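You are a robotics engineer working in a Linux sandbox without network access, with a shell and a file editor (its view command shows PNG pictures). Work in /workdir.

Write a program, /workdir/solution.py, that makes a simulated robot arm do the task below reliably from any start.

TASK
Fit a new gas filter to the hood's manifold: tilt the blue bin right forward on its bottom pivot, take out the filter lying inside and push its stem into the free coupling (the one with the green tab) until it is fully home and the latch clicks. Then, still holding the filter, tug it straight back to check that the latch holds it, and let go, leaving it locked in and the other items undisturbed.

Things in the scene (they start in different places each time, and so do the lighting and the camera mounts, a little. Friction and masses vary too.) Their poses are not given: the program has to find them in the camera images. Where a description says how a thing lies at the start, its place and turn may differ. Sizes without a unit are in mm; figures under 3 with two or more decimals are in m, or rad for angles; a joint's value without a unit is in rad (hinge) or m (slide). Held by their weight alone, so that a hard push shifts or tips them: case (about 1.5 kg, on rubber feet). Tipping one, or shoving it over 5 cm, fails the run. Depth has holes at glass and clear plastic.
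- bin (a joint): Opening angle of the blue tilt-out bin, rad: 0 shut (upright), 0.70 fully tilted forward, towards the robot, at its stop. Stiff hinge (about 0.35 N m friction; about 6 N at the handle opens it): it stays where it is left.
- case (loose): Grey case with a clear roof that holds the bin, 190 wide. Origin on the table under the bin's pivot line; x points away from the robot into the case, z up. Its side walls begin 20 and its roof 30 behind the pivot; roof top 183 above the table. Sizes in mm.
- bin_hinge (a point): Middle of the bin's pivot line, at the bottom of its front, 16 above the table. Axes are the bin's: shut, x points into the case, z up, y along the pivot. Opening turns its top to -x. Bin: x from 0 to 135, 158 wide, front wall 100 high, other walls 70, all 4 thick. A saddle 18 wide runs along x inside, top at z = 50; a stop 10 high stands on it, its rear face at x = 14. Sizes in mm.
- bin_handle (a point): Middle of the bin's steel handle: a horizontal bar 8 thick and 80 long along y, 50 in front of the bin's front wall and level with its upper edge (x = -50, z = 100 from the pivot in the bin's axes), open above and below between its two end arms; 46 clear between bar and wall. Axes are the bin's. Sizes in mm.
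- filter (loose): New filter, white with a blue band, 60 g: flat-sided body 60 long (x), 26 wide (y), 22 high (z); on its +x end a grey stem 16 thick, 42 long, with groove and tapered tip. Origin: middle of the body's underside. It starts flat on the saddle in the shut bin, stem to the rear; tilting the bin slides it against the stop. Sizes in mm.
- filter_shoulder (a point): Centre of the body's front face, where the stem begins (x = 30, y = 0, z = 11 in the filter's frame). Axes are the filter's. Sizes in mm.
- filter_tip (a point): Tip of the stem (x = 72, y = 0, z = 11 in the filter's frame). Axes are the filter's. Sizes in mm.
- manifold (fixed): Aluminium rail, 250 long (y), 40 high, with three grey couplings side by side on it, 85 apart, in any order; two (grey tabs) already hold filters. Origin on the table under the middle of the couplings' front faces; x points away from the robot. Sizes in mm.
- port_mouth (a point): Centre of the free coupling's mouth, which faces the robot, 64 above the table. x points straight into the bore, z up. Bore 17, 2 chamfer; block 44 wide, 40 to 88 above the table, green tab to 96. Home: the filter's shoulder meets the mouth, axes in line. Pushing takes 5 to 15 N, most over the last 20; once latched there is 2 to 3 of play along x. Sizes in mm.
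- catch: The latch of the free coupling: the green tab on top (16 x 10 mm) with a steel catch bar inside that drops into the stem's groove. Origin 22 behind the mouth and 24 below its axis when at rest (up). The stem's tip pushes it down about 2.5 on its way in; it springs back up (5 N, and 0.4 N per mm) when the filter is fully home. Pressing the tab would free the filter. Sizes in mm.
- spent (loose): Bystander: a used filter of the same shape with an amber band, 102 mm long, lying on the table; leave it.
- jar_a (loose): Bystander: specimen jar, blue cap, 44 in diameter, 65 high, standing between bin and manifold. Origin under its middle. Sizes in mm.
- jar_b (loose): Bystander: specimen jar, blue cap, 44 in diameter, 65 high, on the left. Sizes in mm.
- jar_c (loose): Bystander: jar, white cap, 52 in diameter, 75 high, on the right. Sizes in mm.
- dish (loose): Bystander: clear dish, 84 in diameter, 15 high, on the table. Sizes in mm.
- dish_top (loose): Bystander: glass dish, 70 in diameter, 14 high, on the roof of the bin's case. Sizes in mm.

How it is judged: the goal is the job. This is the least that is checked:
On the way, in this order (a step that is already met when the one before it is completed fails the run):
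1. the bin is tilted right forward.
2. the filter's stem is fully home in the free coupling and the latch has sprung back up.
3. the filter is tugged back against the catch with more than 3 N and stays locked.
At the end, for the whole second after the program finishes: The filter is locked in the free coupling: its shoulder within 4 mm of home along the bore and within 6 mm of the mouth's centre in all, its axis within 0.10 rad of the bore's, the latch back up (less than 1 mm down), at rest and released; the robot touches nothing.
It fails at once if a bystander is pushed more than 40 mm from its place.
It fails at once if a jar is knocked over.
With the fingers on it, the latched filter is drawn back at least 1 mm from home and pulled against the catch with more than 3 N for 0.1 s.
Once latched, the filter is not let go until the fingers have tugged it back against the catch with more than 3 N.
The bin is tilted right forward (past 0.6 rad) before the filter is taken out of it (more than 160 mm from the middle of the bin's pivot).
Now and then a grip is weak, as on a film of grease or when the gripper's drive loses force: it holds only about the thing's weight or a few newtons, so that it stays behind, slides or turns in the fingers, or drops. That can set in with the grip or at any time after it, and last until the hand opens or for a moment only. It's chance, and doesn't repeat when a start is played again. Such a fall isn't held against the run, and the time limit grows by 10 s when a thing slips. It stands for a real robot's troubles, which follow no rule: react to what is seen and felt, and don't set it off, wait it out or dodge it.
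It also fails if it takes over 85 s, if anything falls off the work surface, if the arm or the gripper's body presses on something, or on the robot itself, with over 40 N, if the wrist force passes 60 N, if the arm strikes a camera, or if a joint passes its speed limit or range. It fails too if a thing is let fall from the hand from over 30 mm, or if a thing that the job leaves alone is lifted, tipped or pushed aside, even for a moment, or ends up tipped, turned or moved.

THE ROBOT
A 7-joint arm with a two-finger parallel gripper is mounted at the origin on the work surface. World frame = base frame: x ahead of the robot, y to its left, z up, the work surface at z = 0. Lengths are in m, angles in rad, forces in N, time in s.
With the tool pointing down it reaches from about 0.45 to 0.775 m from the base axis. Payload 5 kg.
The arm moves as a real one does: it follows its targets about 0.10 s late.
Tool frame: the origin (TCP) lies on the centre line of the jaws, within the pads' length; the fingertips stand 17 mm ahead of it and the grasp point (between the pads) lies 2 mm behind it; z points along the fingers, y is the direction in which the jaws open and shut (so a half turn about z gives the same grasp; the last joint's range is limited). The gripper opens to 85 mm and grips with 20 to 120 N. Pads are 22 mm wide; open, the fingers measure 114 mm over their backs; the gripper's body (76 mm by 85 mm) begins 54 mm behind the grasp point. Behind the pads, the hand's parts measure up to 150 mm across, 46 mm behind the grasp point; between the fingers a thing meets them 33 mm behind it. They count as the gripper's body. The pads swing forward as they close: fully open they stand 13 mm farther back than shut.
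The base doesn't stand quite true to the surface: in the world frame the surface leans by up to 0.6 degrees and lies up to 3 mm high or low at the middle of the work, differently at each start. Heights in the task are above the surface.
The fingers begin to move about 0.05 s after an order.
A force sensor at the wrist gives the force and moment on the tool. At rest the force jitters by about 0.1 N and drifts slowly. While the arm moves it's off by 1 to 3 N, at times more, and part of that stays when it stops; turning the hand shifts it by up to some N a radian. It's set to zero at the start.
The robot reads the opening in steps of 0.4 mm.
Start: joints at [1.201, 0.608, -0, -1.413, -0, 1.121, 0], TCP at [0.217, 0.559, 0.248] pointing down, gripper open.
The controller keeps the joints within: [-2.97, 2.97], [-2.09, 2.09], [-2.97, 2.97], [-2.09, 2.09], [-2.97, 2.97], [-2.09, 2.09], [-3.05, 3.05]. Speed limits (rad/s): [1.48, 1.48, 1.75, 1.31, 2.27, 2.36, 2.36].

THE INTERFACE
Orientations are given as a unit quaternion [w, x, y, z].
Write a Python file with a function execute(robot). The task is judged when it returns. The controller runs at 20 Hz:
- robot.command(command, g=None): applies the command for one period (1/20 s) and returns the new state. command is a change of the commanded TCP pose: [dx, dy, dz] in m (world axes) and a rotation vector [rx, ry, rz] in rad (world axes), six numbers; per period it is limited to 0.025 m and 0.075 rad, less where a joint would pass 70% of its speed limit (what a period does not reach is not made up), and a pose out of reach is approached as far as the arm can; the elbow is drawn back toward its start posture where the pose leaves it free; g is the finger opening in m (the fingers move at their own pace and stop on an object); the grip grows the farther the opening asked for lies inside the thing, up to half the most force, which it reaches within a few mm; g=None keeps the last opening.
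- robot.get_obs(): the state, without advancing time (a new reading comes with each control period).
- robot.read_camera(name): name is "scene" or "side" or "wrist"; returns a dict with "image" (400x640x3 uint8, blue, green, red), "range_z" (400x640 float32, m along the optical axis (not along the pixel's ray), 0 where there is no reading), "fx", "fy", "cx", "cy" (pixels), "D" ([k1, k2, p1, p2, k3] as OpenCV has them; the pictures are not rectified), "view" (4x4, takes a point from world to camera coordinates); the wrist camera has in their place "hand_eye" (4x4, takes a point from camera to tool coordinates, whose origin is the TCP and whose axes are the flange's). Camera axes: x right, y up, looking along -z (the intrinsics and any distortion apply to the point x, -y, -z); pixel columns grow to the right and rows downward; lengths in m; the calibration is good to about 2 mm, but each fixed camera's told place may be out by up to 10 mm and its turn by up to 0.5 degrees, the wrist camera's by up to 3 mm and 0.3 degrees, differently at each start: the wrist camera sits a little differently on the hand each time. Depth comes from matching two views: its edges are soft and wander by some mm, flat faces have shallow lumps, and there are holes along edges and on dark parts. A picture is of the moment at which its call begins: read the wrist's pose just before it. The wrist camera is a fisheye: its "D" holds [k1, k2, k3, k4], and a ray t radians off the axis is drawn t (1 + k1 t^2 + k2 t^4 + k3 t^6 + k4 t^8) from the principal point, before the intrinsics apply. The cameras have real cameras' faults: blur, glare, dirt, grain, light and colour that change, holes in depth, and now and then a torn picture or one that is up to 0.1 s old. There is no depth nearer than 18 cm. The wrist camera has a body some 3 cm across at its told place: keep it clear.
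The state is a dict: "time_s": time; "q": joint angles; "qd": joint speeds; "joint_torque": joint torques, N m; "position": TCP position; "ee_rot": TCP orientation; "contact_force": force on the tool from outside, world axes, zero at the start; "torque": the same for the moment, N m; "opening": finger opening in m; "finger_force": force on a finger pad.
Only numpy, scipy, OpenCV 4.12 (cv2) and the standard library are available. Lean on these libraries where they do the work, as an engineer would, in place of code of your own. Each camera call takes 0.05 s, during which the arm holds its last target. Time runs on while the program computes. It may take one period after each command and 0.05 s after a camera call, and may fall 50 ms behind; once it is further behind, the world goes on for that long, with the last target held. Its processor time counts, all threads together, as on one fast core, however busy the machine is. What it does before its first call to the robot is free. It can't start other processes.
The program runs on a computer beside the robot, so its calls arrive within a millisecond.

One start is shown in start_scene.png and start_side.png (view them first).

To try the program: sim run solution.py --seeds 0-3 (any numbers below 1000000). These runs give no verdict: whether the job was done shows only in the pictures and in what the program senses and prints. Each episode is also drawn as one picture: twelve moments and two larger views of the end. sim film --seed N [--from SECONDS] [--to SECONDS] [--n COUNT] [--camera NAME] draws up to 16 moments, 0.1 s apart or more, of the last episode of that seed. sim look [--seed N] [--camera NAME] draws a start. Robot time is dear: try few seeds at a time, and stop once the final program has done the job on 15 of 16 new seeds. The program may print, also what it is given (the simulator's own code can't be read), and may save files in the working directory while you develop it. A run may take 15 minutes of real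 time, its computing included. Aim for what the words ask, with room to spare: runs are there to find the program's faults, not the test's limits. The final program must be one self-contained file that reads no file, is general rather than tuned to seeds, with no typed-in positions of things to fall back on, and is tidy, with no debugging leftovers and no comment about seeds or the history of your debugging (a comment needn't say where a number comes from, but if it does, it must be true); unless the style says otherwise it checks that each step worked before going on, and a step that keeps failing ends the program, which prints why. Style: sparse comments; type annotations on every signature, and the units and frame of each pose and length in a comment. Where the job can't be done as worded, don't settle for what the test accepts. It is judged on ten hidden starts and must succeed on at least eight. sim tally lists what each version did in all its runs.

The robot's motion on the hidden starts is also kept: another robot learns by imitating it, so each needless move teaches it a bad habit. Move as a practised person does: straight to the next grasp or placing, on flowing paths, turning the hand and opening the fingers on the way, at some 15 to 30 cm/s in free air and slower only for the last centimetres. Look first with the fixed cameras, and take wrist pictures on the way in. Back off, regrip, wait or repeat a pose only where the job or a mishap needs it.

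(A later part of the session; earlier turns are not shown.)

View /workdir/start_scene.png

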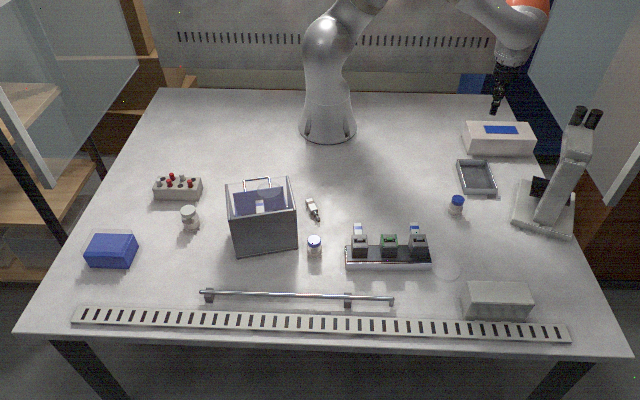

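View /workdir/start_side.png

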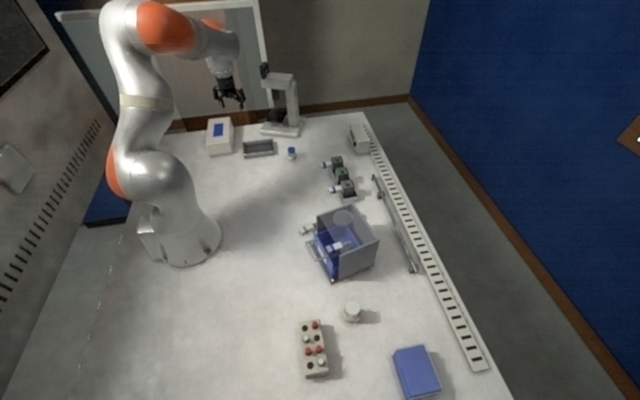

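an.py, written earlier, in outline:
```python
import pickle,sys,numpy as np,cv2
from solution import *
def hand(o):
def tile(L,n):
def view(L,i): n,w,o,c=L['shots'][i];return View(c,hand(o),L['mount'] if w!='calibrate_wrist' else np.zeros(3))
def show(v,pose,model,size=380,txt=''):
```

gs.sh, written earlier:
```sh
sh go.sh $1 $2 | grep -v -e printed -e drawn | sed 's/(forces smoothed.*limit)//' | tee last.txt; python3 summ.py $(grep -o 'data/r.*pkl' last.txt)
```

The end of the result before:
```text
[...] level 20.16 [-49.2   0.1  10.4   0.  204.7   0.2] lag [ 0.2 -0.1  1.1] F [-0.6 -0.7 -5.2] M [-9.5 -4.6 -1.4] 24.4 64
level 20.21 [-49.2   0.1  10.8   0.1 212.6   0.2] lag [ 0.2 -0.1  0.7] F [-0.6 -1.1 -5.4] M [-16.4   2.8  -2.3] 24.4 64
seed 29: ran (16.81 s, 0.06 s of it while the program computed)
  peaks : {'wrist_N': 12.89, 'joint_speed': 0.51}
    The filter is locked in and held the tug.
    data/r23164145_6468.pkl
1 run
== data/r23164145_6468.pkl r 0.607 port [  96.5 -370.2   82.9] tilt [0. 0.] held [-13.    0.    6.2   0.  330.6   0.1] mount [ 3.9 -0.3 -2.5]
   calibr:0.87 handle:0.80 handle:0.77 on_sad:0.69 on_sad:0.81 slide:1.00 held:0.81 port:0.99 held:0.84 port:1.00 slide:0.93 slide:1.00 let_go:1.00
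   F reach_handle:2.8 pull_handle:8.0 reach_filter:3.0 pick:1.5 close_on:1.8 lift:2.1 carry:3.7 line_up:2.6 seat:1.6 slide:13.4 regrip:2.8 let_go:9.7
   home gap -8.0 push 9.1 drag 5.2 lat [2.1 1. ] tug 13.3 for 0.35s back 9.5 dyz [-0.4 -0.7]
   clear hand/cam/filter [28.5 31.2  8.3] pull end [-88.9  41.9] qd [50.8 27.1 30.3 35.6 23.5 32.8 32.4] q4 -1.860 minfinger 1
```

```bash
cd /workdir && python3 - <<'E' | cut -c1-150
from an import *
L=pickle.load(open('data/r23164145_6468.pkl','rb'))
trace(L,['slide','regrip','seat'],L['job']['port'],2)
for f in L['fits']:
    if f['who']=='sight_slide':print(L['shots'][f['shot']][2]['time_s'],coords(inv(f['guess'])@f['pose'])*1000)
E
python3 an.py data/r23140306_396.pkl >/dev/null
```

View /workdir/a.png

```text
slide 10.01 [-92.2   0.    5.6  -0.2 330.4   0. ] lag [ 1.8 -0.  -0.1] F [-0.7 -0.9 -0.9] M [ -0.2 -37.4  -1.3] 24.8 59
slide 10.11 [-90.1  -0.    5.5  -0.1 330.2   0. ] lag [ 3.2  0.  -0. ] F [ 0.1 -0.9 -0.9] M [  1.  -38.8  -1.9] 24.8 59
slide 10.21 [-86.8   0.    5.5   0.  330.    0. ] lag [ 3. -0.  0.] F [ 0.3 -0.4 -0.6] M [  0.5 -39.   -1. ] 25.9 4
slide 10.31 [-83.7   0.    5.5   0.  330.   -0. ] lag [ 2.7 -0.   0. ] F [ 0.1 -0.4 -0.7] M [  1.  -39.5  -1.7] 25.9 4
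slide 10.41 [-81.    0.    5.5   0.  330.    0. ] lag [ 2.5 -0.   0. ] F [-0.1 -1.  -0.6] M [  0.2 -38.5  -0.9] 25.9 4
slide 10.51 [-78.3   0.    5.5   0.  330.    0. ] lag [ 2.7 -0.   0. ] F [-0.1 -0.9 -1. ] M [  0.4 -38.7  -2.2] 25.9 4
slide 10.61 [-75.5   0.    5.5   0.  330.    0. ] lag [ 2.9 -0.   0. ] F [-0.4 -0.7 -1.6] M [ -0.3 -37.6  -3. ] 25.9 4
slide 10.71 [-72.4   0.    5.5   0.  330.    0. ] lag [ 3.1 -0.   0. ] F [-0.3 -1.1 -0.6] M [ -3.3 -37.7  -1.4] 25.9 4
slide 10.81 [-69.1  -0.    5.5  -0.  330.   -0. ] lag [3.3 0.  0. ] F [-0.2 -1.1 -0.8] M [ -6.2 -35.4  -1.8] 25.9 4
slide 10.91 [-65.7  -0.    5.5  -0.  330.   -0. ] lag [3.3 0.  0. ] F [-0.  -1.4 -1.1] M [ -6.6 -36.6  -1.2] 25.9 4
slide 11.01 [-62.2  -0.    5.5  -0.  330.   -0. ] lag [3.4 0.  0. ] F [-0.1 -1.1 -0.6] M [ -7.2 -36.3  -1. ] 25.9 4
slide 11.11 [-58.7  -0.    5.5  -0.1 330.1  -0. ] lag [3.4 0.  0. ] F [-0.5 -1.  -0.7] M [ -7.9 -27.5  -1.7] 25.9 4
slide 11.21 [-55.5  -0.1   5.4  -0.2 331.2  -0.1] lag [3.7 0.1 0.1] F [-5.7 -2.2 -0.4] M [-25.   65.1  -0.7] 25.9 4
slide 11.31 [-51.9  -0.2   5.5  -0.2 330.7  -0.1] lag [3.6 0.1 0.1] F [-2.7 -2.9 -0.1] M [-34.5   9.1   0.7] 25.9 4
slide 11.41 [-48.4  -0.3   5.5  -0.3 330.7  -0.2] lag [3.6 0.1 0.1] F [-3.3 -2.6 -1.4] M [-36.3  17.2   1.3] 25.9 4
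slide 11.51 [-45.1  -0.3   5.5  -0.2 330.7  -0.2] lag [2.8 0.  0.1] F [-2.9 -2.8 -1.3] M [-33.9  14.1   2.1] 25.9 4
slide 11.61 [-42.6  -0.4   5.5  -0.2 330.7  -0.1] lag [1.7 0.  0.1] F [-2.8 -2.1 -1.3] M [-26.3   9.    0.6] 25.9 4
slide 11.71 [-41.   -0.4   5.5  -0.  330.   -0. ] lag [ 1. -0.  0.] F [-0.1 -0.8 -0.6] M [ -0.3 -38.8  -0.7] 25.9 1
slide 11.81 [-40.   -0.4   5.5   0.  330.   -0. ] lag [ 0.9 -0.   0. ] F [-0.1 -0.4 -0.9] M [ -0.6 -37.6  -0.1] 25.9 1
slide 11.91 [-39.1  -0.4   5.5   0.  330.2   0. ] lag [0.9 0.  0. ] F [-2.4 -1.2 -0.2] M [-4.2  3.5  0.4] 25.9 1
slide 12.01 [-38.3  -0.4   5.5  -0.  330.5   0. ] lag [1. 0. 0.] F [-2.2 -0.9 -0.3] M [-3.1  4.5  1.9] 25.9 1
slide 12.11 [-37.4  -0.4   5.5  -0.  330.5   0. ] lag [1. 0. 0.] F [-2.1 -0.8 -0.5] M [-3.6  3.7  1.2] 25.9 1
slide 12.21 [-36.5  -0.4   5.5  -0.  330.5   0. ] lag [1. 0. 0.] F [-2.  -0.9 -0.3] M [-4.3  3.6  1.6] 25.9 1
slide 12.31 [-35.6  -0.4   5.6  -0.  330.5   0. ] lag [1. 0. 0.] F [-2.1 -0.9 -0.5] M [-4.8  2.4  1.6] 25.9 1
slide 12.46 [-35.   -0.4   5.5  -0.  330.1  -0. ] lag [-1.   0.   0.1] F [ 0.3 -1.  -0.7] M [ -2.9 -43.2  -1.1] 25.9 1
slide 12.56 [-36.1  -0.4   5.6  -0.  330.   -0. ] lag [-1.3  0.   0. ] F [-0.3 -1.1 -0.9] M [ -3.2 -40.6  -0.1] 25.9 1
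slide 12.66 [-37.5  -0.4   5.6  -0.  330.   -0. ] lag [-1.3  0.   0. ] F [-0.1 -1.1 -0.7] M [ -1.8 -51.1  -0.9] 25.9 1
slide 12.76 [-38.7  -0.4   5.6   0.  329.6  -0. ] lag [-1.4  0.   0. ] F [ 1.9 -1.  -0.8] M [  0.1 -74.4  -1.1] 25.9 1
slide 12.86 [-40.   -0.4   5.6   0.  329.5  -0. ] lag [-1.3  0.  -0. ] F [ 2.2 -1.  -0.8] M [ -4.4 -75.6  -1.1] 25.9 1
slide 12.96 [-41.1  -0.4   5.6  -0.  329.5  -0.1] lag [-1.3  0.  -0. ] F [ 2.2 -1.1 -0.7] M [ -5.7 -79.1   0.2] 25.9 1
slide 13.06 [-42.3  -0.4   5.6  -0.  329.4  -0.1] lag [-1.3  0.  -0. ] F [ 2.4 -1.3 -0.7] M [ -7.3 -83.5   0.2] 25.9 1
regrip 13.21 [-43.5  -0.4   5.6  -0.  329.9  -0. ] lag [-0.1  0.  -0. ] F [-0.2 -1.  -0.3] M [ -0.  -33.4  -1.1] 31.6 0
slide 13.41 [-43.4  -0.4   6.3  -0.1 330.2  -0. ] lag [0.5 0.  0.1] F [-0.8 -1.3 -0.8] M [ -9.3 -17.   -0.3] 24.8 63
slide 13.51 [-43.   -0.4   6.4  -0.1 330.9   0. ] lag [1. 0. 0.] F [-2.3 -1.6 -0.9] M [-12.9  13.6   0.4] 24.8 63
slide 13.61 [-42.3  -0.5   6.4  -0.1 331.7   0. ] lag [1.2 0.1 0. ] F [-5.6 -2.  -0.3] M [-20.   82.5   1.3] 24.8 63
slide 13.71 [-41.8  -0.5   6.4  -0.2 332.7   0.1] lag [1.6 0.1 0.1] F [-9.8 -2.3  1.5] M [-22.9 178.2   3.4] 24.8 63
slide 13.81 [-41.2  -0.5   6.5  -0.2 332.4   0.1] lag [-0.3  0.   0.2] F [-4.9 -1.9  1.6] M [-18.9  95.2   3.8] 24.8 63
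slide 13.91 [-41.6  -0.5   6.6  -0.  330.1  -0. ] lag [-1.4  0.   0.1] F [ 4.8 -1.7 -3.4] M [ -12.6 -107.9    2.3] 24.8 62
slide 14.01 [-43.   -0.5   6.6  -0.  330.8   0.1] lag [-1.  0.  0.] F [-0.1 -0.7 -3.1] M [  0.6 -31.9  -0.6] 24.8 62
slide 14.11 [-43.9  -0.5   6.6   0.  329.8   0. ] lag [-1.5  0.   0. ] F [ 6.9 -1.  -3.1] M [  -3.8 -169.6   -0.4] 24.8 62
slide 14.21 [-44.3  -0.5   6.6   0.1 328.   -0.1] lag [-1.2  0.  -0.1] F [12.5 -1.5 -4.3] M [  -7.9 -290.2    0.3] 24.8 63
slide 14.31 [-44.5  -0.5   6.6   0.1 327.7  -0.1] lag [-0.9  0.  -0.2] F [11.9 -1.4 -3.8] M [  -9.8 -275.9   -1. ] 24.8 63
slide 14.41 [-44.4  -0.5   6.4   0.1 328.   -0.1] lag [-0.7  0.  -0.1] F [10.1 -1.4 -2.5] M [  -7.2 -241.7   -0.6] 24.8 63
7.0583 [-0.1  0.   0.   0.   0.   0. ]
12.3083 [-3.8  0.   0.   0.   0.  -0. ]
13.0583 [5.6 0.  0.  0.  0.  0. ]
```

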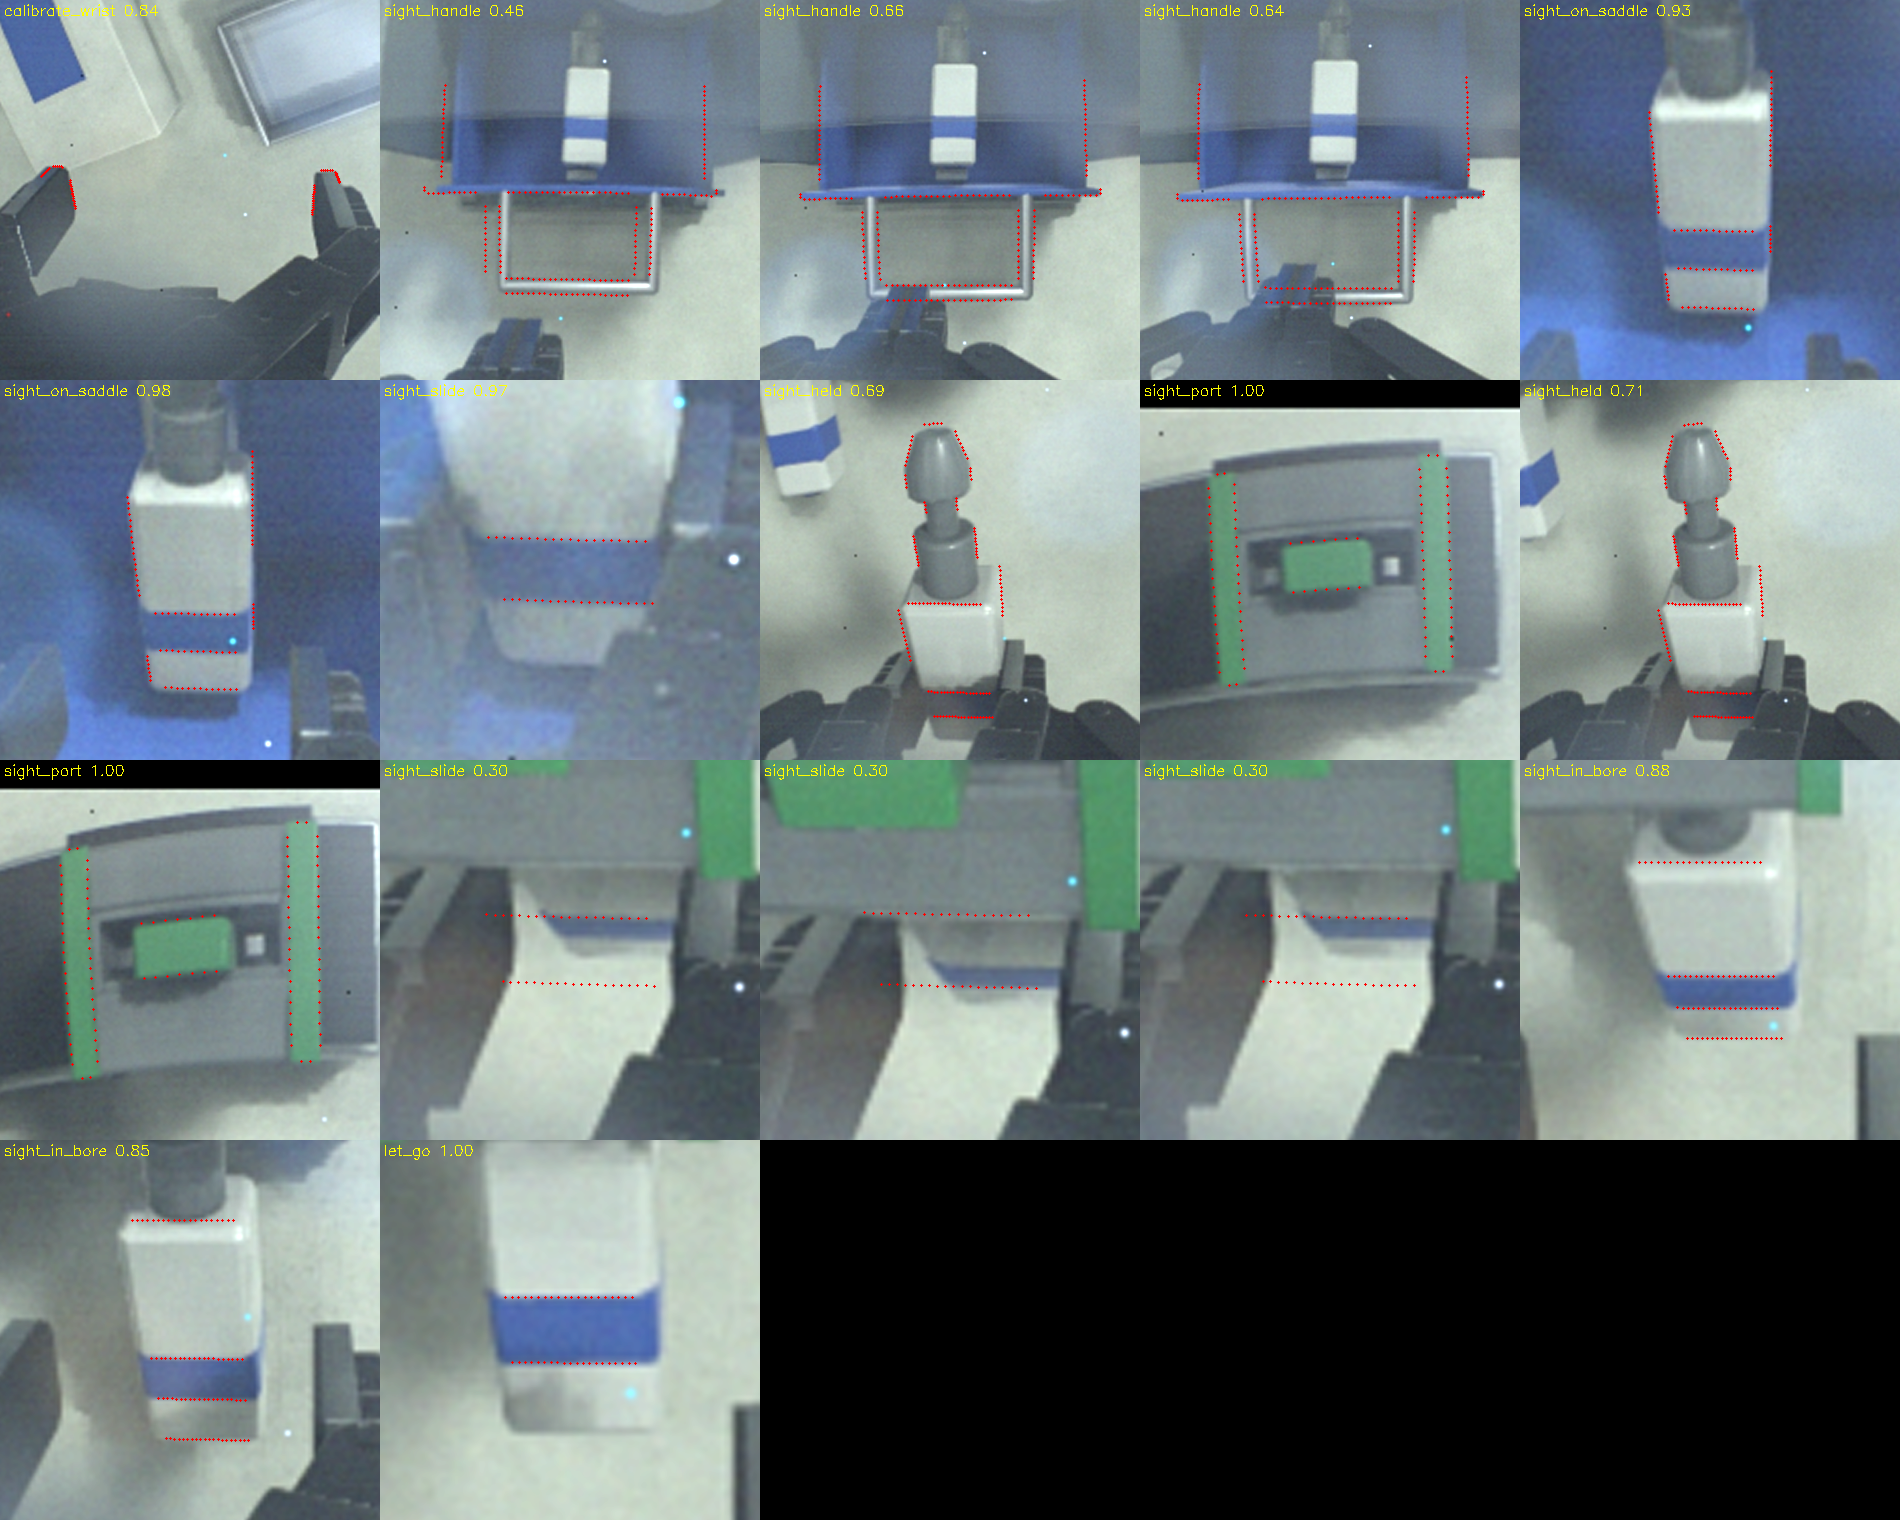

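```bash
cd /workdir && awk 'length>120{print FILENAME": "FNR": "length}' solution.py; python3 - <<'E'
import ast,re
s=open('solution.py').read();t=ast.parse(s)
for n in ast.walk(t):
    if isinstance(n,ast.FunctionDef):
        a=n.args
        if n.returns is None or any(x.annotation is None and x.arg!='self' for x in a.args+a.kwonlyargs+([a.vararg] if a.vararg else [])): print('unannotated',n.name)
names={n.name for n in ast.walk(t) if isinstance(n,(ast.FunctionDef,ast.ClassDef))}|{n.id for n in ast.walk(t) if isinstance(n,ast.Name)}|{a.asname or a.name for n in ast.walk(t) if isinstance(n,(ast.Import,ast.ImportFrom)) for a in n.names}
print([n for n in names if len(re.findall(r'\b'+n+r'\b',s))<2])
E
diff v_prev.py solution.py
```

```text
solution.py: 541: 121
['enumerate', 'str', 'execute']
11a12
> from enum import Enum
31c32
< FAST, BRISK, SLOW = 0.28, 0.16, 0.08  # m/s
---
> FAST, BRISK, SLOW, CREEP = 0.28, 0.16, 0.08, 0.015  # m/s; the stiff arm may meet the table only at CREEP
64a66,70
> class Place(Enum):
>     """Where the filter can be picked up."""
>     BIN, TABLE, BORE = range(3)
> 
> 
497c503
<             self.speed = max(0.02, min(self.speed + ACCELERATION * DT, braking - ACCELERATION * DT / 2))
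---
>             self.speed = max(CREEP, min(self.speed + ACCELERATION * DT, braking - ACCELERATION * DT / 2))
534a541
> BORE_GRASP = frame(-0.002, pitch=0.22) @ frame(z=0.011)  # likewise; high up, as the filter droops between its neighbours
568c575
<         self.in_bin = True  # whether that is in the bin, or else on the table
---
>         self.place = Place.BIN
589c596,600
<                 self.carry()
---
>                 if self.place is Place.BORE:
>                     self.level()
>                 else:
>                     self.lift()
>                     self.carry()
677a689,698
>     def sight_in_bore(self, view: View, _: Pose) -> Pose | None:
>         """The filter left part of the way in, its rear drooping about the stem's head."""
>         w, h = self.size
>         ends = [((29.7 * s, 3 - w, h - 0.6), (29.7 * s, w - 3, h - 0.6), X, ANY) for s in SIGNS]
>         model = outline(band_lines(self.size) + ends, 1.0)
>         fits = (view.fit(model, self.port @ frame(depth, 0, -0.001, pitch=-droop) @ frame(-HEAD_X),
>                          [0.002, 0.0005, 0.001, 0.02, 0.02, EXACT])
>                 for depth in np.arange(0.004, 0.031, 0.003) for droop in np.arange(0.04, 0.62 - 16 * depth, 0.07))
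>         return best(fits, 0.6)
> 
696c717,718
<                           for turn in np.arange(-0.21, 1.7, 0.07) for sag in (0, -0.005)), max(0.55, match + 0.1))
---
>                           for turn in np.arange(-0.21, 1.7, 0.07) for sag in (0, -0.005, -0.01, -0.015)),
>                          max(0.55, match + 0.1))
808c830,832
<         if not arm.feel([(self.lying @ self.grasp, SLOW)], 10.0):
---
>         hand = self.lying @ self.grasp
>         way = [(hand @ frame(z=0.006), SLOW), (hand, CREEP)] if self.place is Place.TABLE else [(hand, SLOW)]
>         if not arm.feel(way, 8.0):
815,816c839,843
<         self.size = ON_SIDE if arm.state["opening"] < 0.023 else FLAT
<         lifted = arm.target @ self.held @ frame(0.0005, 0, 0.034) if self.in_bin else frame(z=0.034) @ self.lying
---
>         self.size = ON_SIDE if arm.state["opening"] < 0.022 else FLAT
> 
>     def lift(self) -> None:
>         arm = self.arm
>         lifted = self.lying @ frame(0.0005, 0, 0.034) if self.place is Place.BIN else frame(z=0.034) @ self.lying
822c849
<                 arm.feel([(self.carrying(self.lying), SLOW)], 5.0)
---
>                 arm.feel([(self.carrying(self.lying), CREEP)], 5.0)
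838c865
<         if self.in_bin:
---
>         if self.place is Place.BIN:
891a919,923
>     def level(self) -> None:
>         """Raise the rear of a filter that droops in the bore."""
>         depth = apply(inv(self.port) @ self.lying, HEAD_X * X)[0]
>         self.arm.feel([(self.carrying(self.port @ self.entering(depth * X)), 0.04)], 12.0)
> 
967c999
<             elif weak and self.gap() < 0.012:
---
>             elif weak and self.gap() < 0.009:
971,973c1003,1005
<                 if weak and self.slid(rest) and self.gap() < 0.03:
<                     self.regrip()
<                 elif weak:
---
>                 if weak and self.slid(rest) and self.gap() < 0.024:
>                     raise Slip("it stayed in the bore")
>                 if weak:
1010c1042
<                 way.append((at_height(hand, max(hand[2, 3], self.table + 0.024)), SLOW))
---
>                 way.append((at_height(hand, max(hand[2, 3], self.table + 0.024)), CREEP))
1014,1016c1046,1048
<                         leave=0.01, stop=self.empty):
<                 arm.feel(way, 12.0)
<             self.lying, self.in_bin, self.grasp = flat, False, table_grasp(GRIP_X, 0.25)
---
>                         stop=self.empty):
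>                 arm.feel(way, 6.0)
>             self.lying, self.place, self.grasp = flat, Place.TABLE, table_grasp(GRIP_X, 0.25)
1020c1052
<         """Let go, find the filter on the saddle or the table, and bring the open hand over it."""
---
>         """Let go, find the filter, and bring the open hand over it."""
1022a1055,1057
>         in_bore = self.port @ frame(-SHOULDER_X - 0.018)
>         if within(apply(inv(in_bore), arm.hand[:3, 3]), (-0.06, -0.02, -0.02), (0.03, 0.02, 0.024)):
>             self.lying, self.place, self.grasp = in_bore, Place.BORE, BORE_GRASP
1041c1076
<         raise Failure("the filter is neither on the saddle nor in sight on the table")
---
>         raise Failure("the filter is not to be seen on the saddle, on the table or in the bore")
1044,1045c1079,1080
<         sight = self.sight_in_bin if self.in_bin else self.sight_on_table
<         lying = self.home_in(self.lying, self.over_filter, sight, (0.05, 0.015))
---
>         sights = {Place.BIN: self.sight_in_bin, Place.TABLE: self.sight_on_table, Place.BORE: self.sight_in_bore}
>         lying = self.home_in(self.lying, self.over_filter, sights[self.place], (0.05, 0.015))
1055c1090
<             self.in_bin, self.grasp = False, roomy_grasp(pose, cloud[cloud[..., 2] > self.table + 0.012])
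---
>             self.place, self.grasp = Place.TABLE, roomy_grasp(pose, cloud[cloud[..., 2] > self.table + 0.012])
1057c1092,1094
<             self.in_bin, self.grasp = True, BIN_GRASP
---
>             self.place, self.grasp = Place.BIN, BIN_GRASP
>         elif (pose := self.sight_in_bore(view, self.port)) is not None:
>             self.place, self.grasp = Place.BORE, BORE_GRASP
```

```bash
cd /workdir && sed -i 's/  # likewise; high up, as the filter droops between its neighbours/  # likewise; high, to clear the neighbouring filters/' solution.py && sim run solution.py --seeds 200-203
```

```text
seed 200: ran (15.21 s, 0.06 s of it while the program computed)
  peaks (forces smoothed over 0.04 s; joint_speed as a share of its limit): {'wrist_N': 15.68, 'joint_speed': 0.45}
  printed:
    The filter is locked in and held the tug.
seed 201: ran (15.37 s, 0.52 s of it while the program computed)
  peaks (forces smoothed over 0.04 s; joint_speed as a share of its limit): {'wrist_N': 15.08, 'joint_speed': 0.49}
  printed:
    The filter is locked in and held the tug.
seed 202: ran (15.32 s, 0.07 s of it while the program computed)
  peaks (forces smoothed over 0.04 s; joint_speed as a share of its limit): {'wrist_N': 14.95, 'joint_speed': 0.45}
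  printed:
    The filter is locked in and held the tug.
seed 203: ran (15.6 s, 0.05 s of it while the program computed)
  peaks (forces smoothed over 0.04 s; joint_speed as a share of its limit): {'wrist_N': 14.37, 'joint_speed': 0.49}
  printed:
    The filter is locked in and held the tug.
seed 200 drawn, picture: /workdir/pics/film_88_200.png
seed 201 drawn, picture: /workdir/pics/film_88_201.png
seed 202 drawn, picture: /workdir/pics/film_88_202.png
seed 203 drawn, picture: /workdir/pics/film_88_203.png
4 run
```

View /workdir/pics/film_88_201.png

```bash
cd /workdir && sim run solution.py --seeds 204-207 | grep -v -e printed: | sed 's/(forces smoothed.*limit)//'
```

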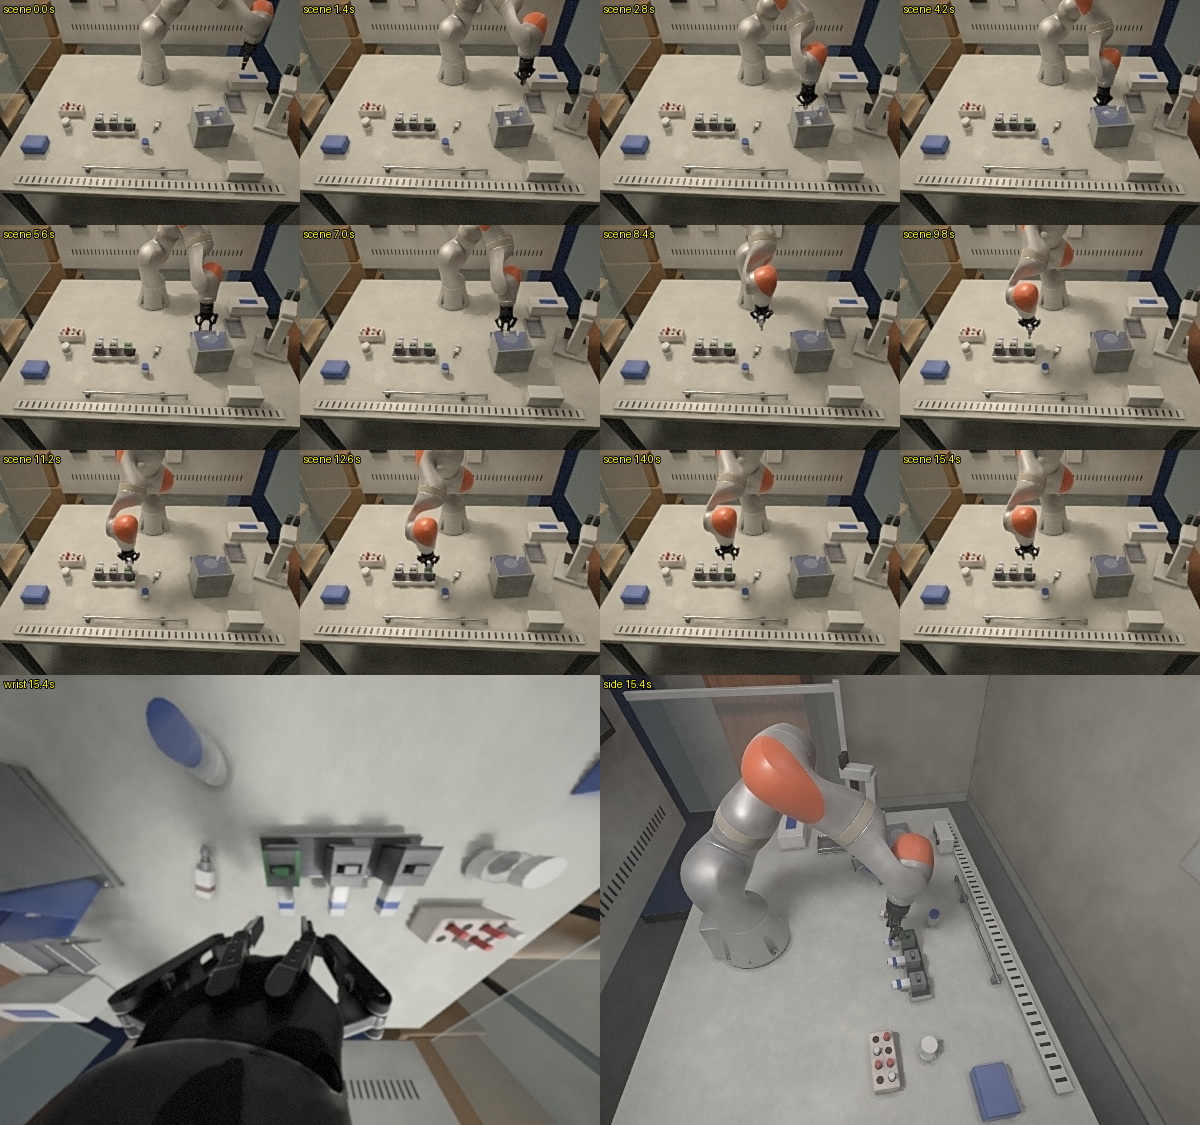

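```text
seed 204: ran (15.65 s, 0.05 s of it while the program computed)
  peaks : {'wrist_N': 15.6, 'joint_speed': 0.5}
    The filter is locked in and held the tug.
seed 205: ran (15.05 s)
  peaks : {'wrist_N': 15.12, 'joint_speed': 0.53}
    The filter is locked in and held the tug.
seed 206: ran (15.37 s, 0.07 s of it while the program computed)
  peaks : {'wrist_N': 14.99, 'joint_speed': 0.56}
    The filter is locked in and held the tug.
seed 207: ran (16.59 s, 0.24 s of it while the program computed)
  peaks : {'wrist_N': 16.32, 'joint_speed': 0.53}
    The filter is locked in and held the tug.
seed 204 drawn, picture: /workdir/pics/film_92_204.png
seed 205 drawn, picture: /workdir/pics/film_92_205.png
seed 206 drawn, picture: /workdir/pics/film_92_206.png
seed 207 drawn, picture: /workdir/pics/film_92_207.png
4 run
```

```bash
cd /workdir && sim run solution.py --seeds 208-211 | grep -v -e printed: | sed 's/(forces smoothed.*limit)//'
```

```text
seed 208: ran (16.23 s, 0.48 s of it while the program computed)
  peaks : {'wrist_N': 15.23, 'joint_speed': 0.44}
    The filter is locked in and held the tug.
seed 209: ran (16.94 s, 0.14 s of it while the program computed)
  peaks : {'wrist_N': 16.23, 'joint_speed': 0.55}
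    The filter is locked in and held the tug.
seed 210: ran (16.27 s, 0.47 s of it while the program computed)
  peaks : {'wrist_N': 15.81, 'joint_speed': 0.54}
    The filter is locked in and held the tug.
seed 211: ran (15.4 s, 0.05 s of it while the program computed)
  peaks : {'wrist_N': 16.1, 'joint_speed': 0.52}
    The filter is locked in and held the tug.
seed 208 drawn, picture: /workdir/pics/film_96_208.png
seed 209 drawn, picture: /workdir/pics/film_96_209.png
seed 210 drawn, picture: /workdir/pics/film_96_210.png
seed 211 drawn, picture: /workdir/pics/film_96_211.png
4 run
```

```bash
cd /workdir && sh gs.sh 201,208,210
```

```text
seed 201: ran (15.06 s, 0.06 s of it while the program computed)
  peaks : {'wrist_N': 13.94, 'joint_speed': 0.5}
    The filter is locked in and held the tug.
    data/r23350497_1674.pkl
seed 208: ran (16.01 s, 0.06 s of it while the program computed)
  peaks : {'wrist_N': 15.99, 'joint_speed': 0.45}
    The filter is locked in and held the tug.
    data/r23351301_3580.pkl
seed 210: ran (15.85 s, 0.05 s of it while the program computed)
  peaks : {'wrist_N': 15.03, 'joint_speed': 0.54}
    The filter is locked in and held the tug.
    data/r23350437_658.pkl
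3 run
== data/r23350497_1674.pkl r 0.587 port [ -17.  -445.  -110.1] tilt [0. 0.] held [-10.1  -0.    5.5   0.  330.    0. ] mount [ 2.7 -1.1  0.3]
   calibr:0.84 handle:0.91 handle:0.79 on_sad:0.80 on_sad:0.70 slide:1.00 held:0.79 port:1.00 held:0.82 port:1.00 let_go:1.00
   F reach_handle:2.9 pull_handle:8.0 reach_filter:3.0 pick:1.1 close_on:0.9 lift:2.7 carry:2.6 line_up:2.3 seat:1.7 slide:14.6 let_go:10.4
   home gap -1.7 push 13.4 drag 4.4 lat [1.5 2.8] tug 13.9 for 0.30s back 3.4 dyz [0.  0.4]
   clear hand/cam/filter [28.4 31.3 10.7] pull end [-88.8  42. ] qd [49.4 27.5 29.5 19.9 17.4 42.  31.4] q4 -1.963 minfinger 59
== data/r23351301_3580.pkl r 0.623 port [  88.4 -419.4  376.3] tilt [0. 0.] held [-10.1   0.    5.5  -0.  330.   -0. ] mount [ 1.4  0.8 -2.4]
   calibr:0.84 handle:0.90 handle:0.80 on_sad:0.85 on_sad:0.85 slide:1.00 held:0.84 port:0.98 held:0.86 port:0.96 let_go:1.00
   F reach_handle:2.2 pull_handle:7.4 reach_filter:2.7 pick:1.0 close_on:0.7 lift:1.8 carry:3.2 line_up:2.1 seat:1.2 slide:16.3 let_go:11.7
   home gap -0.9 push 13.8 drag 5.4 lat [0.8 1.2] tug 16.0 for 0.30s back 3.5 dyz [ 0.  -0.1]
   clear hand/cam/filter [28.5 31.2 11.3] pull end [-89.1  41. ] qd [41.3 25.6 24.7 44.8 14.9 43.  28.9] q4 -1.872 minfinger 59
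== data/r23350437_658.pkl r 0.506 port [  99.2  283.8 -118.3] tilt [0. 0.] held [-10.1   0.    5.5   0.  416.    0. ] mount [ 3.4  1.  -0.5]
   calibr:0.82 handle:0.73 handle:0.86 on_sad:0.64 on_sad:0.66 slide:1.00 held:0.76 port:1.00 held:0.76 port:1.00 let_go:1.00
   F reach_handle:2.6 pull_handle:7.5 reach_filter:3.0 pick:1.2 close_on:0.7 lift:2.0 carry:2.3 line_up:2.4 seat:1.5 slide:16.4 let_go:11.2
   home gap -0.8 push 15.1 drag 4.2 lat [2.1 1.8] tug 15.5 for 0.30s back 3.4 dyz [-0.4 -0.1]
   clear hand/cam/filter [28.4 22.3 12.8] pull end [-88.8  41.8] qd [39.7 33.3 19.5 53.5 17.4 30.2 31. ] q4 -2.078 minfinger 59
```

```bash
cd /workdir && python3 - <<'E'
from an import *
import glob,os
for fn in sorted(glob.glob('data/r*.pkl'),key=os.path.getmtime):
    try:L=pickle.load(open(fn,'rb'))
    except Exception as e: continue
    B={}
    for f in L['fits']:
        if f['who']=='sight_held': B.setdefault(f['shot'],[]).append(f)
    ff=[o['finger_force'] for w,c,g,o in L['steps'] if w=='carry']
    print(fn[5:],'ff %.0f'%min(ff or [0]),' '.join('%.2f%s'%(v[0]['match'],'/%.2f(%d)'%(max(x['match'] for x in v),len(v)) if len(v)>1 else '') for v in list(B.values())[:4]))
E
```

```text
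r21376759_785.pkl ff 58 
r21718883_5189.pkl ff 59 0.96 0.93
r21776891_1218.pkl ff 59 0.99 0.97
r21813211_1706.pkl ff 59 0.77 0.92
r21814519_4706.pkl ff 59 0.95 0.97
r21815633_1129.pkl ff 59 0.95 0.95
r21816805_6306.pkl ff 59 0.95 1.00
r21824480_2655.pkl ff 0 
r21829608_637.pkl ff 59 0.95 0.95
r22069848_1950.pkl ff 59 0.91 0.92
r22069901_1706.pkl ff 59 0.91 0.91
r22070545_2655.pkl ff 59 0.92 0.93
r22074930_2414.pkl ff 59 0.65/0.68(39) 0.76 0.79 0.76
r22084246_3517.pkl ff 59 0.95 0.94
r22084795_4238.pkl ff 59 0.84 0.84
r22195426_2414.pkl ff 15 0.85 0.85/0.90(57) 0.80 0.77
r22212446_493.pkl ff 0 
r22227735_771.pkl ff 5 0.90 0.90
r22244662_5029.pkl ff 59 0.91 0.87
r22329926_2414.pkl ff 59 0.83 0.85
r22357240_493.pkl ff 0 0.76 0.77
r22388916_771.pkl ff 0 0.02/0.10(57) 0.00/0.11(57) 0.01/0.12(57) 0.02/0.12(57)
r22410084_5029.pkl ff 59 0.92 0.87
r22538133_5658.pkl ff 0 0.03/0.16(57) 0.03/0.13(57) 0.04/0.13(57) 0.04/0.15(57)
r22557392_4070.pkl ff 59 0.87 0.84
r22590154_6123.pkl ff 65 0.52/0.84(58) 0.81
r22615307_4256.pkl ff 57 0.50/0.87(58) 0.85
r22827850_5283.pkl ff 0 0.20/0.44(57) 0.21/0.42(57) 0.20/0.44(57) 0.20/0.43(57)
r22969135_6123.pkl ff 59 0.78 0.75
r22995185_5283.pkl ff 0 0.22/0.78(114) 0.89 0.85
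r23061852_6123.pkl ff 59 0.78 0.75
r23140306_396.pkl ff 59 0.69 0.71
r23164145_6468.pkl ff 59 0.81 0.84
r23350437_658.pkl ff 59 0.76 0.76
r23350497_1674.pkl ff 59 0.79 0.82
r23351301_3580.pkl ff 59 0.84 0.86
```

```bash
cd /workdir && sim run solution.py --seeds 212-215 | grep -v -e printed: | sed 's/(forces smoothed.*limit)//'; sim tally | tail -14; python3 - <<'E'
import cv2,glob,numpy as np
fs=[f for s in range(200,216) for f in sorted(glob.glob(f'pics/film_*_{s}.png'),key=lambda f:int(f.split('_')[1]))[:1]]
T=[]
for f in fs:
    im=cv2.imread(f)[675:1000,75:525].copy();cv2.putText(im,f[5:],(5,320),0,.6,(0,255,255),2);T.append(im)
cv2.imwrite('b.png',np.vstack([np.hstack(T[i:i+4]) for i in range(0,16,4)]))
E
```

View /workdir/b.png

```text
seed 212: ran (17.4 s, 0.05 s of it while the program computed)
  peaks : {'wrist_N': 16.53, 'joint_speed': 0.49}
    The filter is locked in and held the tug.
seed 213: ran (17.51 s, 0.06 s of it while the program computed)
  peaks : {'wrist_N': 15.62, 'joint_speed': 0.47}
    The filter is locked in and held the tug.
seed 214: ran (14.96 s, 0.06 s of it while the program computed)
  peaks : {'wrist_N': 14.48, 'joint_speed': 0.45}
    The filter is locked in and held the tug.
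seed 215: ran (15.18 s, 0.13 s of it while the program computed)
  peaks : {'wrist_N': 16.2, 'joint_speed': 0.53}
    The filter is locked in and held the tug.
seed 212 drawn, picture: /workdir/pics/film_103_212.png
seed 213 drawn, picture: /workdir/pics/film_103_213.png
seed 214 drawn, picture: /workdir/pics/film_103_214.png
seed 215 drawn, picture: /workdir/pics/film_103_215.png
4 run
versions 1-18: 74 runs
version 19, dev.py: 1 runs, on seeds 24; peak wrist force 15 N, highest fall 0 mm, largest shift of a thing to be left alone 0 mm
version 20, dev.py: 1 runs, on seeds 25; peak wrist force 11 N, highest fall 10 mm, largest shift of a thing to be left alone 0 mm
version 21, dev.py: 1 runs, on seeds 26; peak wrist force 14 N, highest fall 0 mm, largest shift of a thing to be left alone 0 mm
version 22, dev.py: 1 runs, on seeds 27; peak wrist force 7 N, highest fall 66 mm, largest shift of a thing to be left alone 0 mm
version 23, dev.py: 1 runs, on seeds 27; peak wrist force 64 N, highest fall 12 mm, largest shift of a thing to be left alone 0 mm
version 24, dev.py: 1 runs, on seeds 25; peak wrist force 7 N, highest fall 6 mm, largest shift of a thing to be left alone 0 mm
version 25, dev.py: 1 runs, on seeds 27; peak wrist force 16 N, highest fall 12 mm, largest shift of a thing to be left alone 0 mm
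version 26, dev.py: 1 runs, on seeds 25; peak wrist force 22 N, highest fall 6 mm, largest shift of a thing to be left alone 0 mm
version 27, dev.py: 1 runs, on seeds 28; peak wrist force 15 N, highest fall 4 mm, largest shift of a thing to be left alone 0 mm
version 28, dev.py: 1 runs, on seeds 29; peak wrist force 13 N, highest fall 0 mm, largest shift of a thing to be left alone 0 mm
version 29, solution.py as it stands: 16 runs, on seeds 200-215; peak wrist force 16 N, highest fall 1 mm, largest shift of a thing to be left alone 0 mm
version 30, dev.py: 3 runs, on seeds 201,208,210; peak wrist force 16 N, highest fall 0 mm, largest shift of a thing to be left alone 0 mm
```

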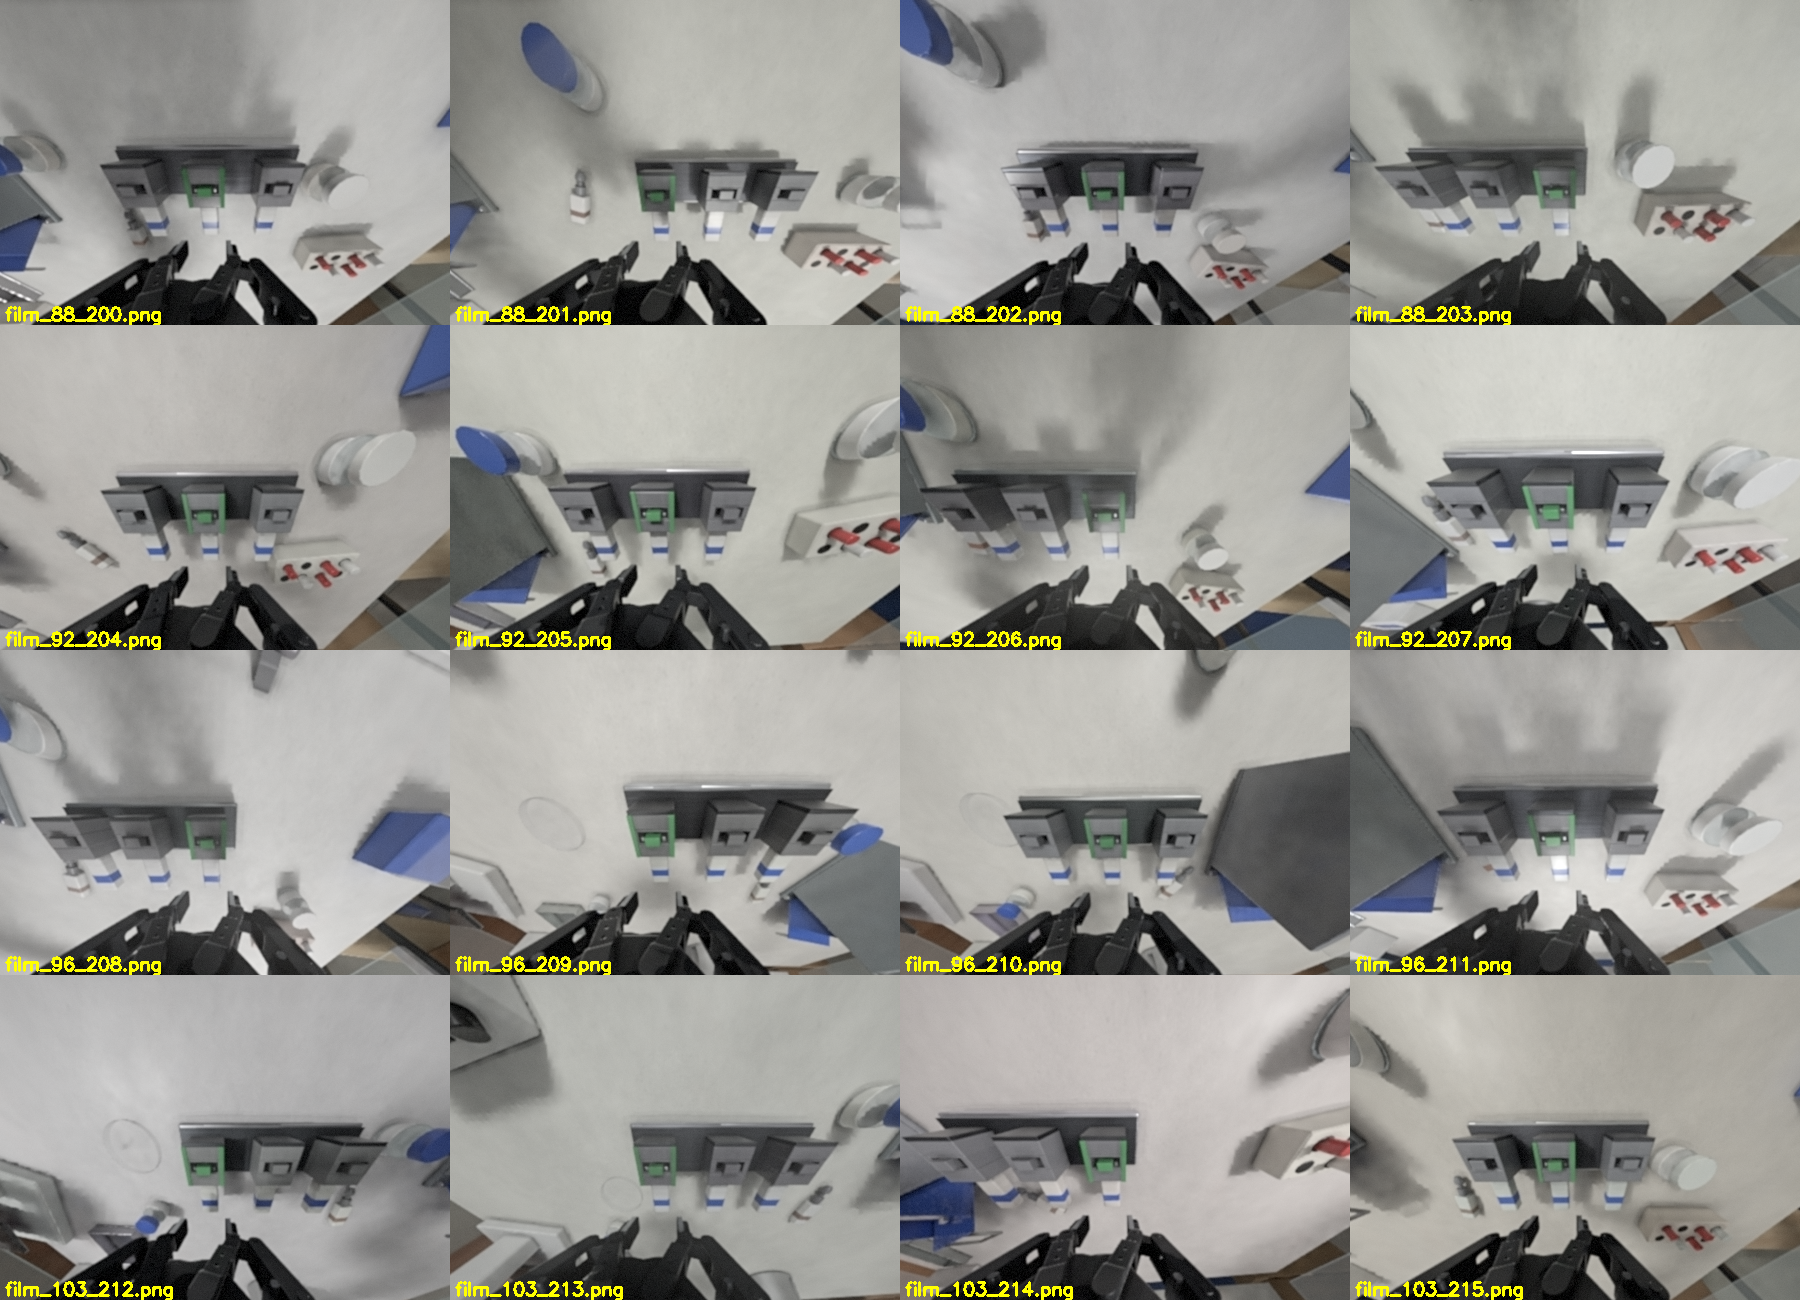

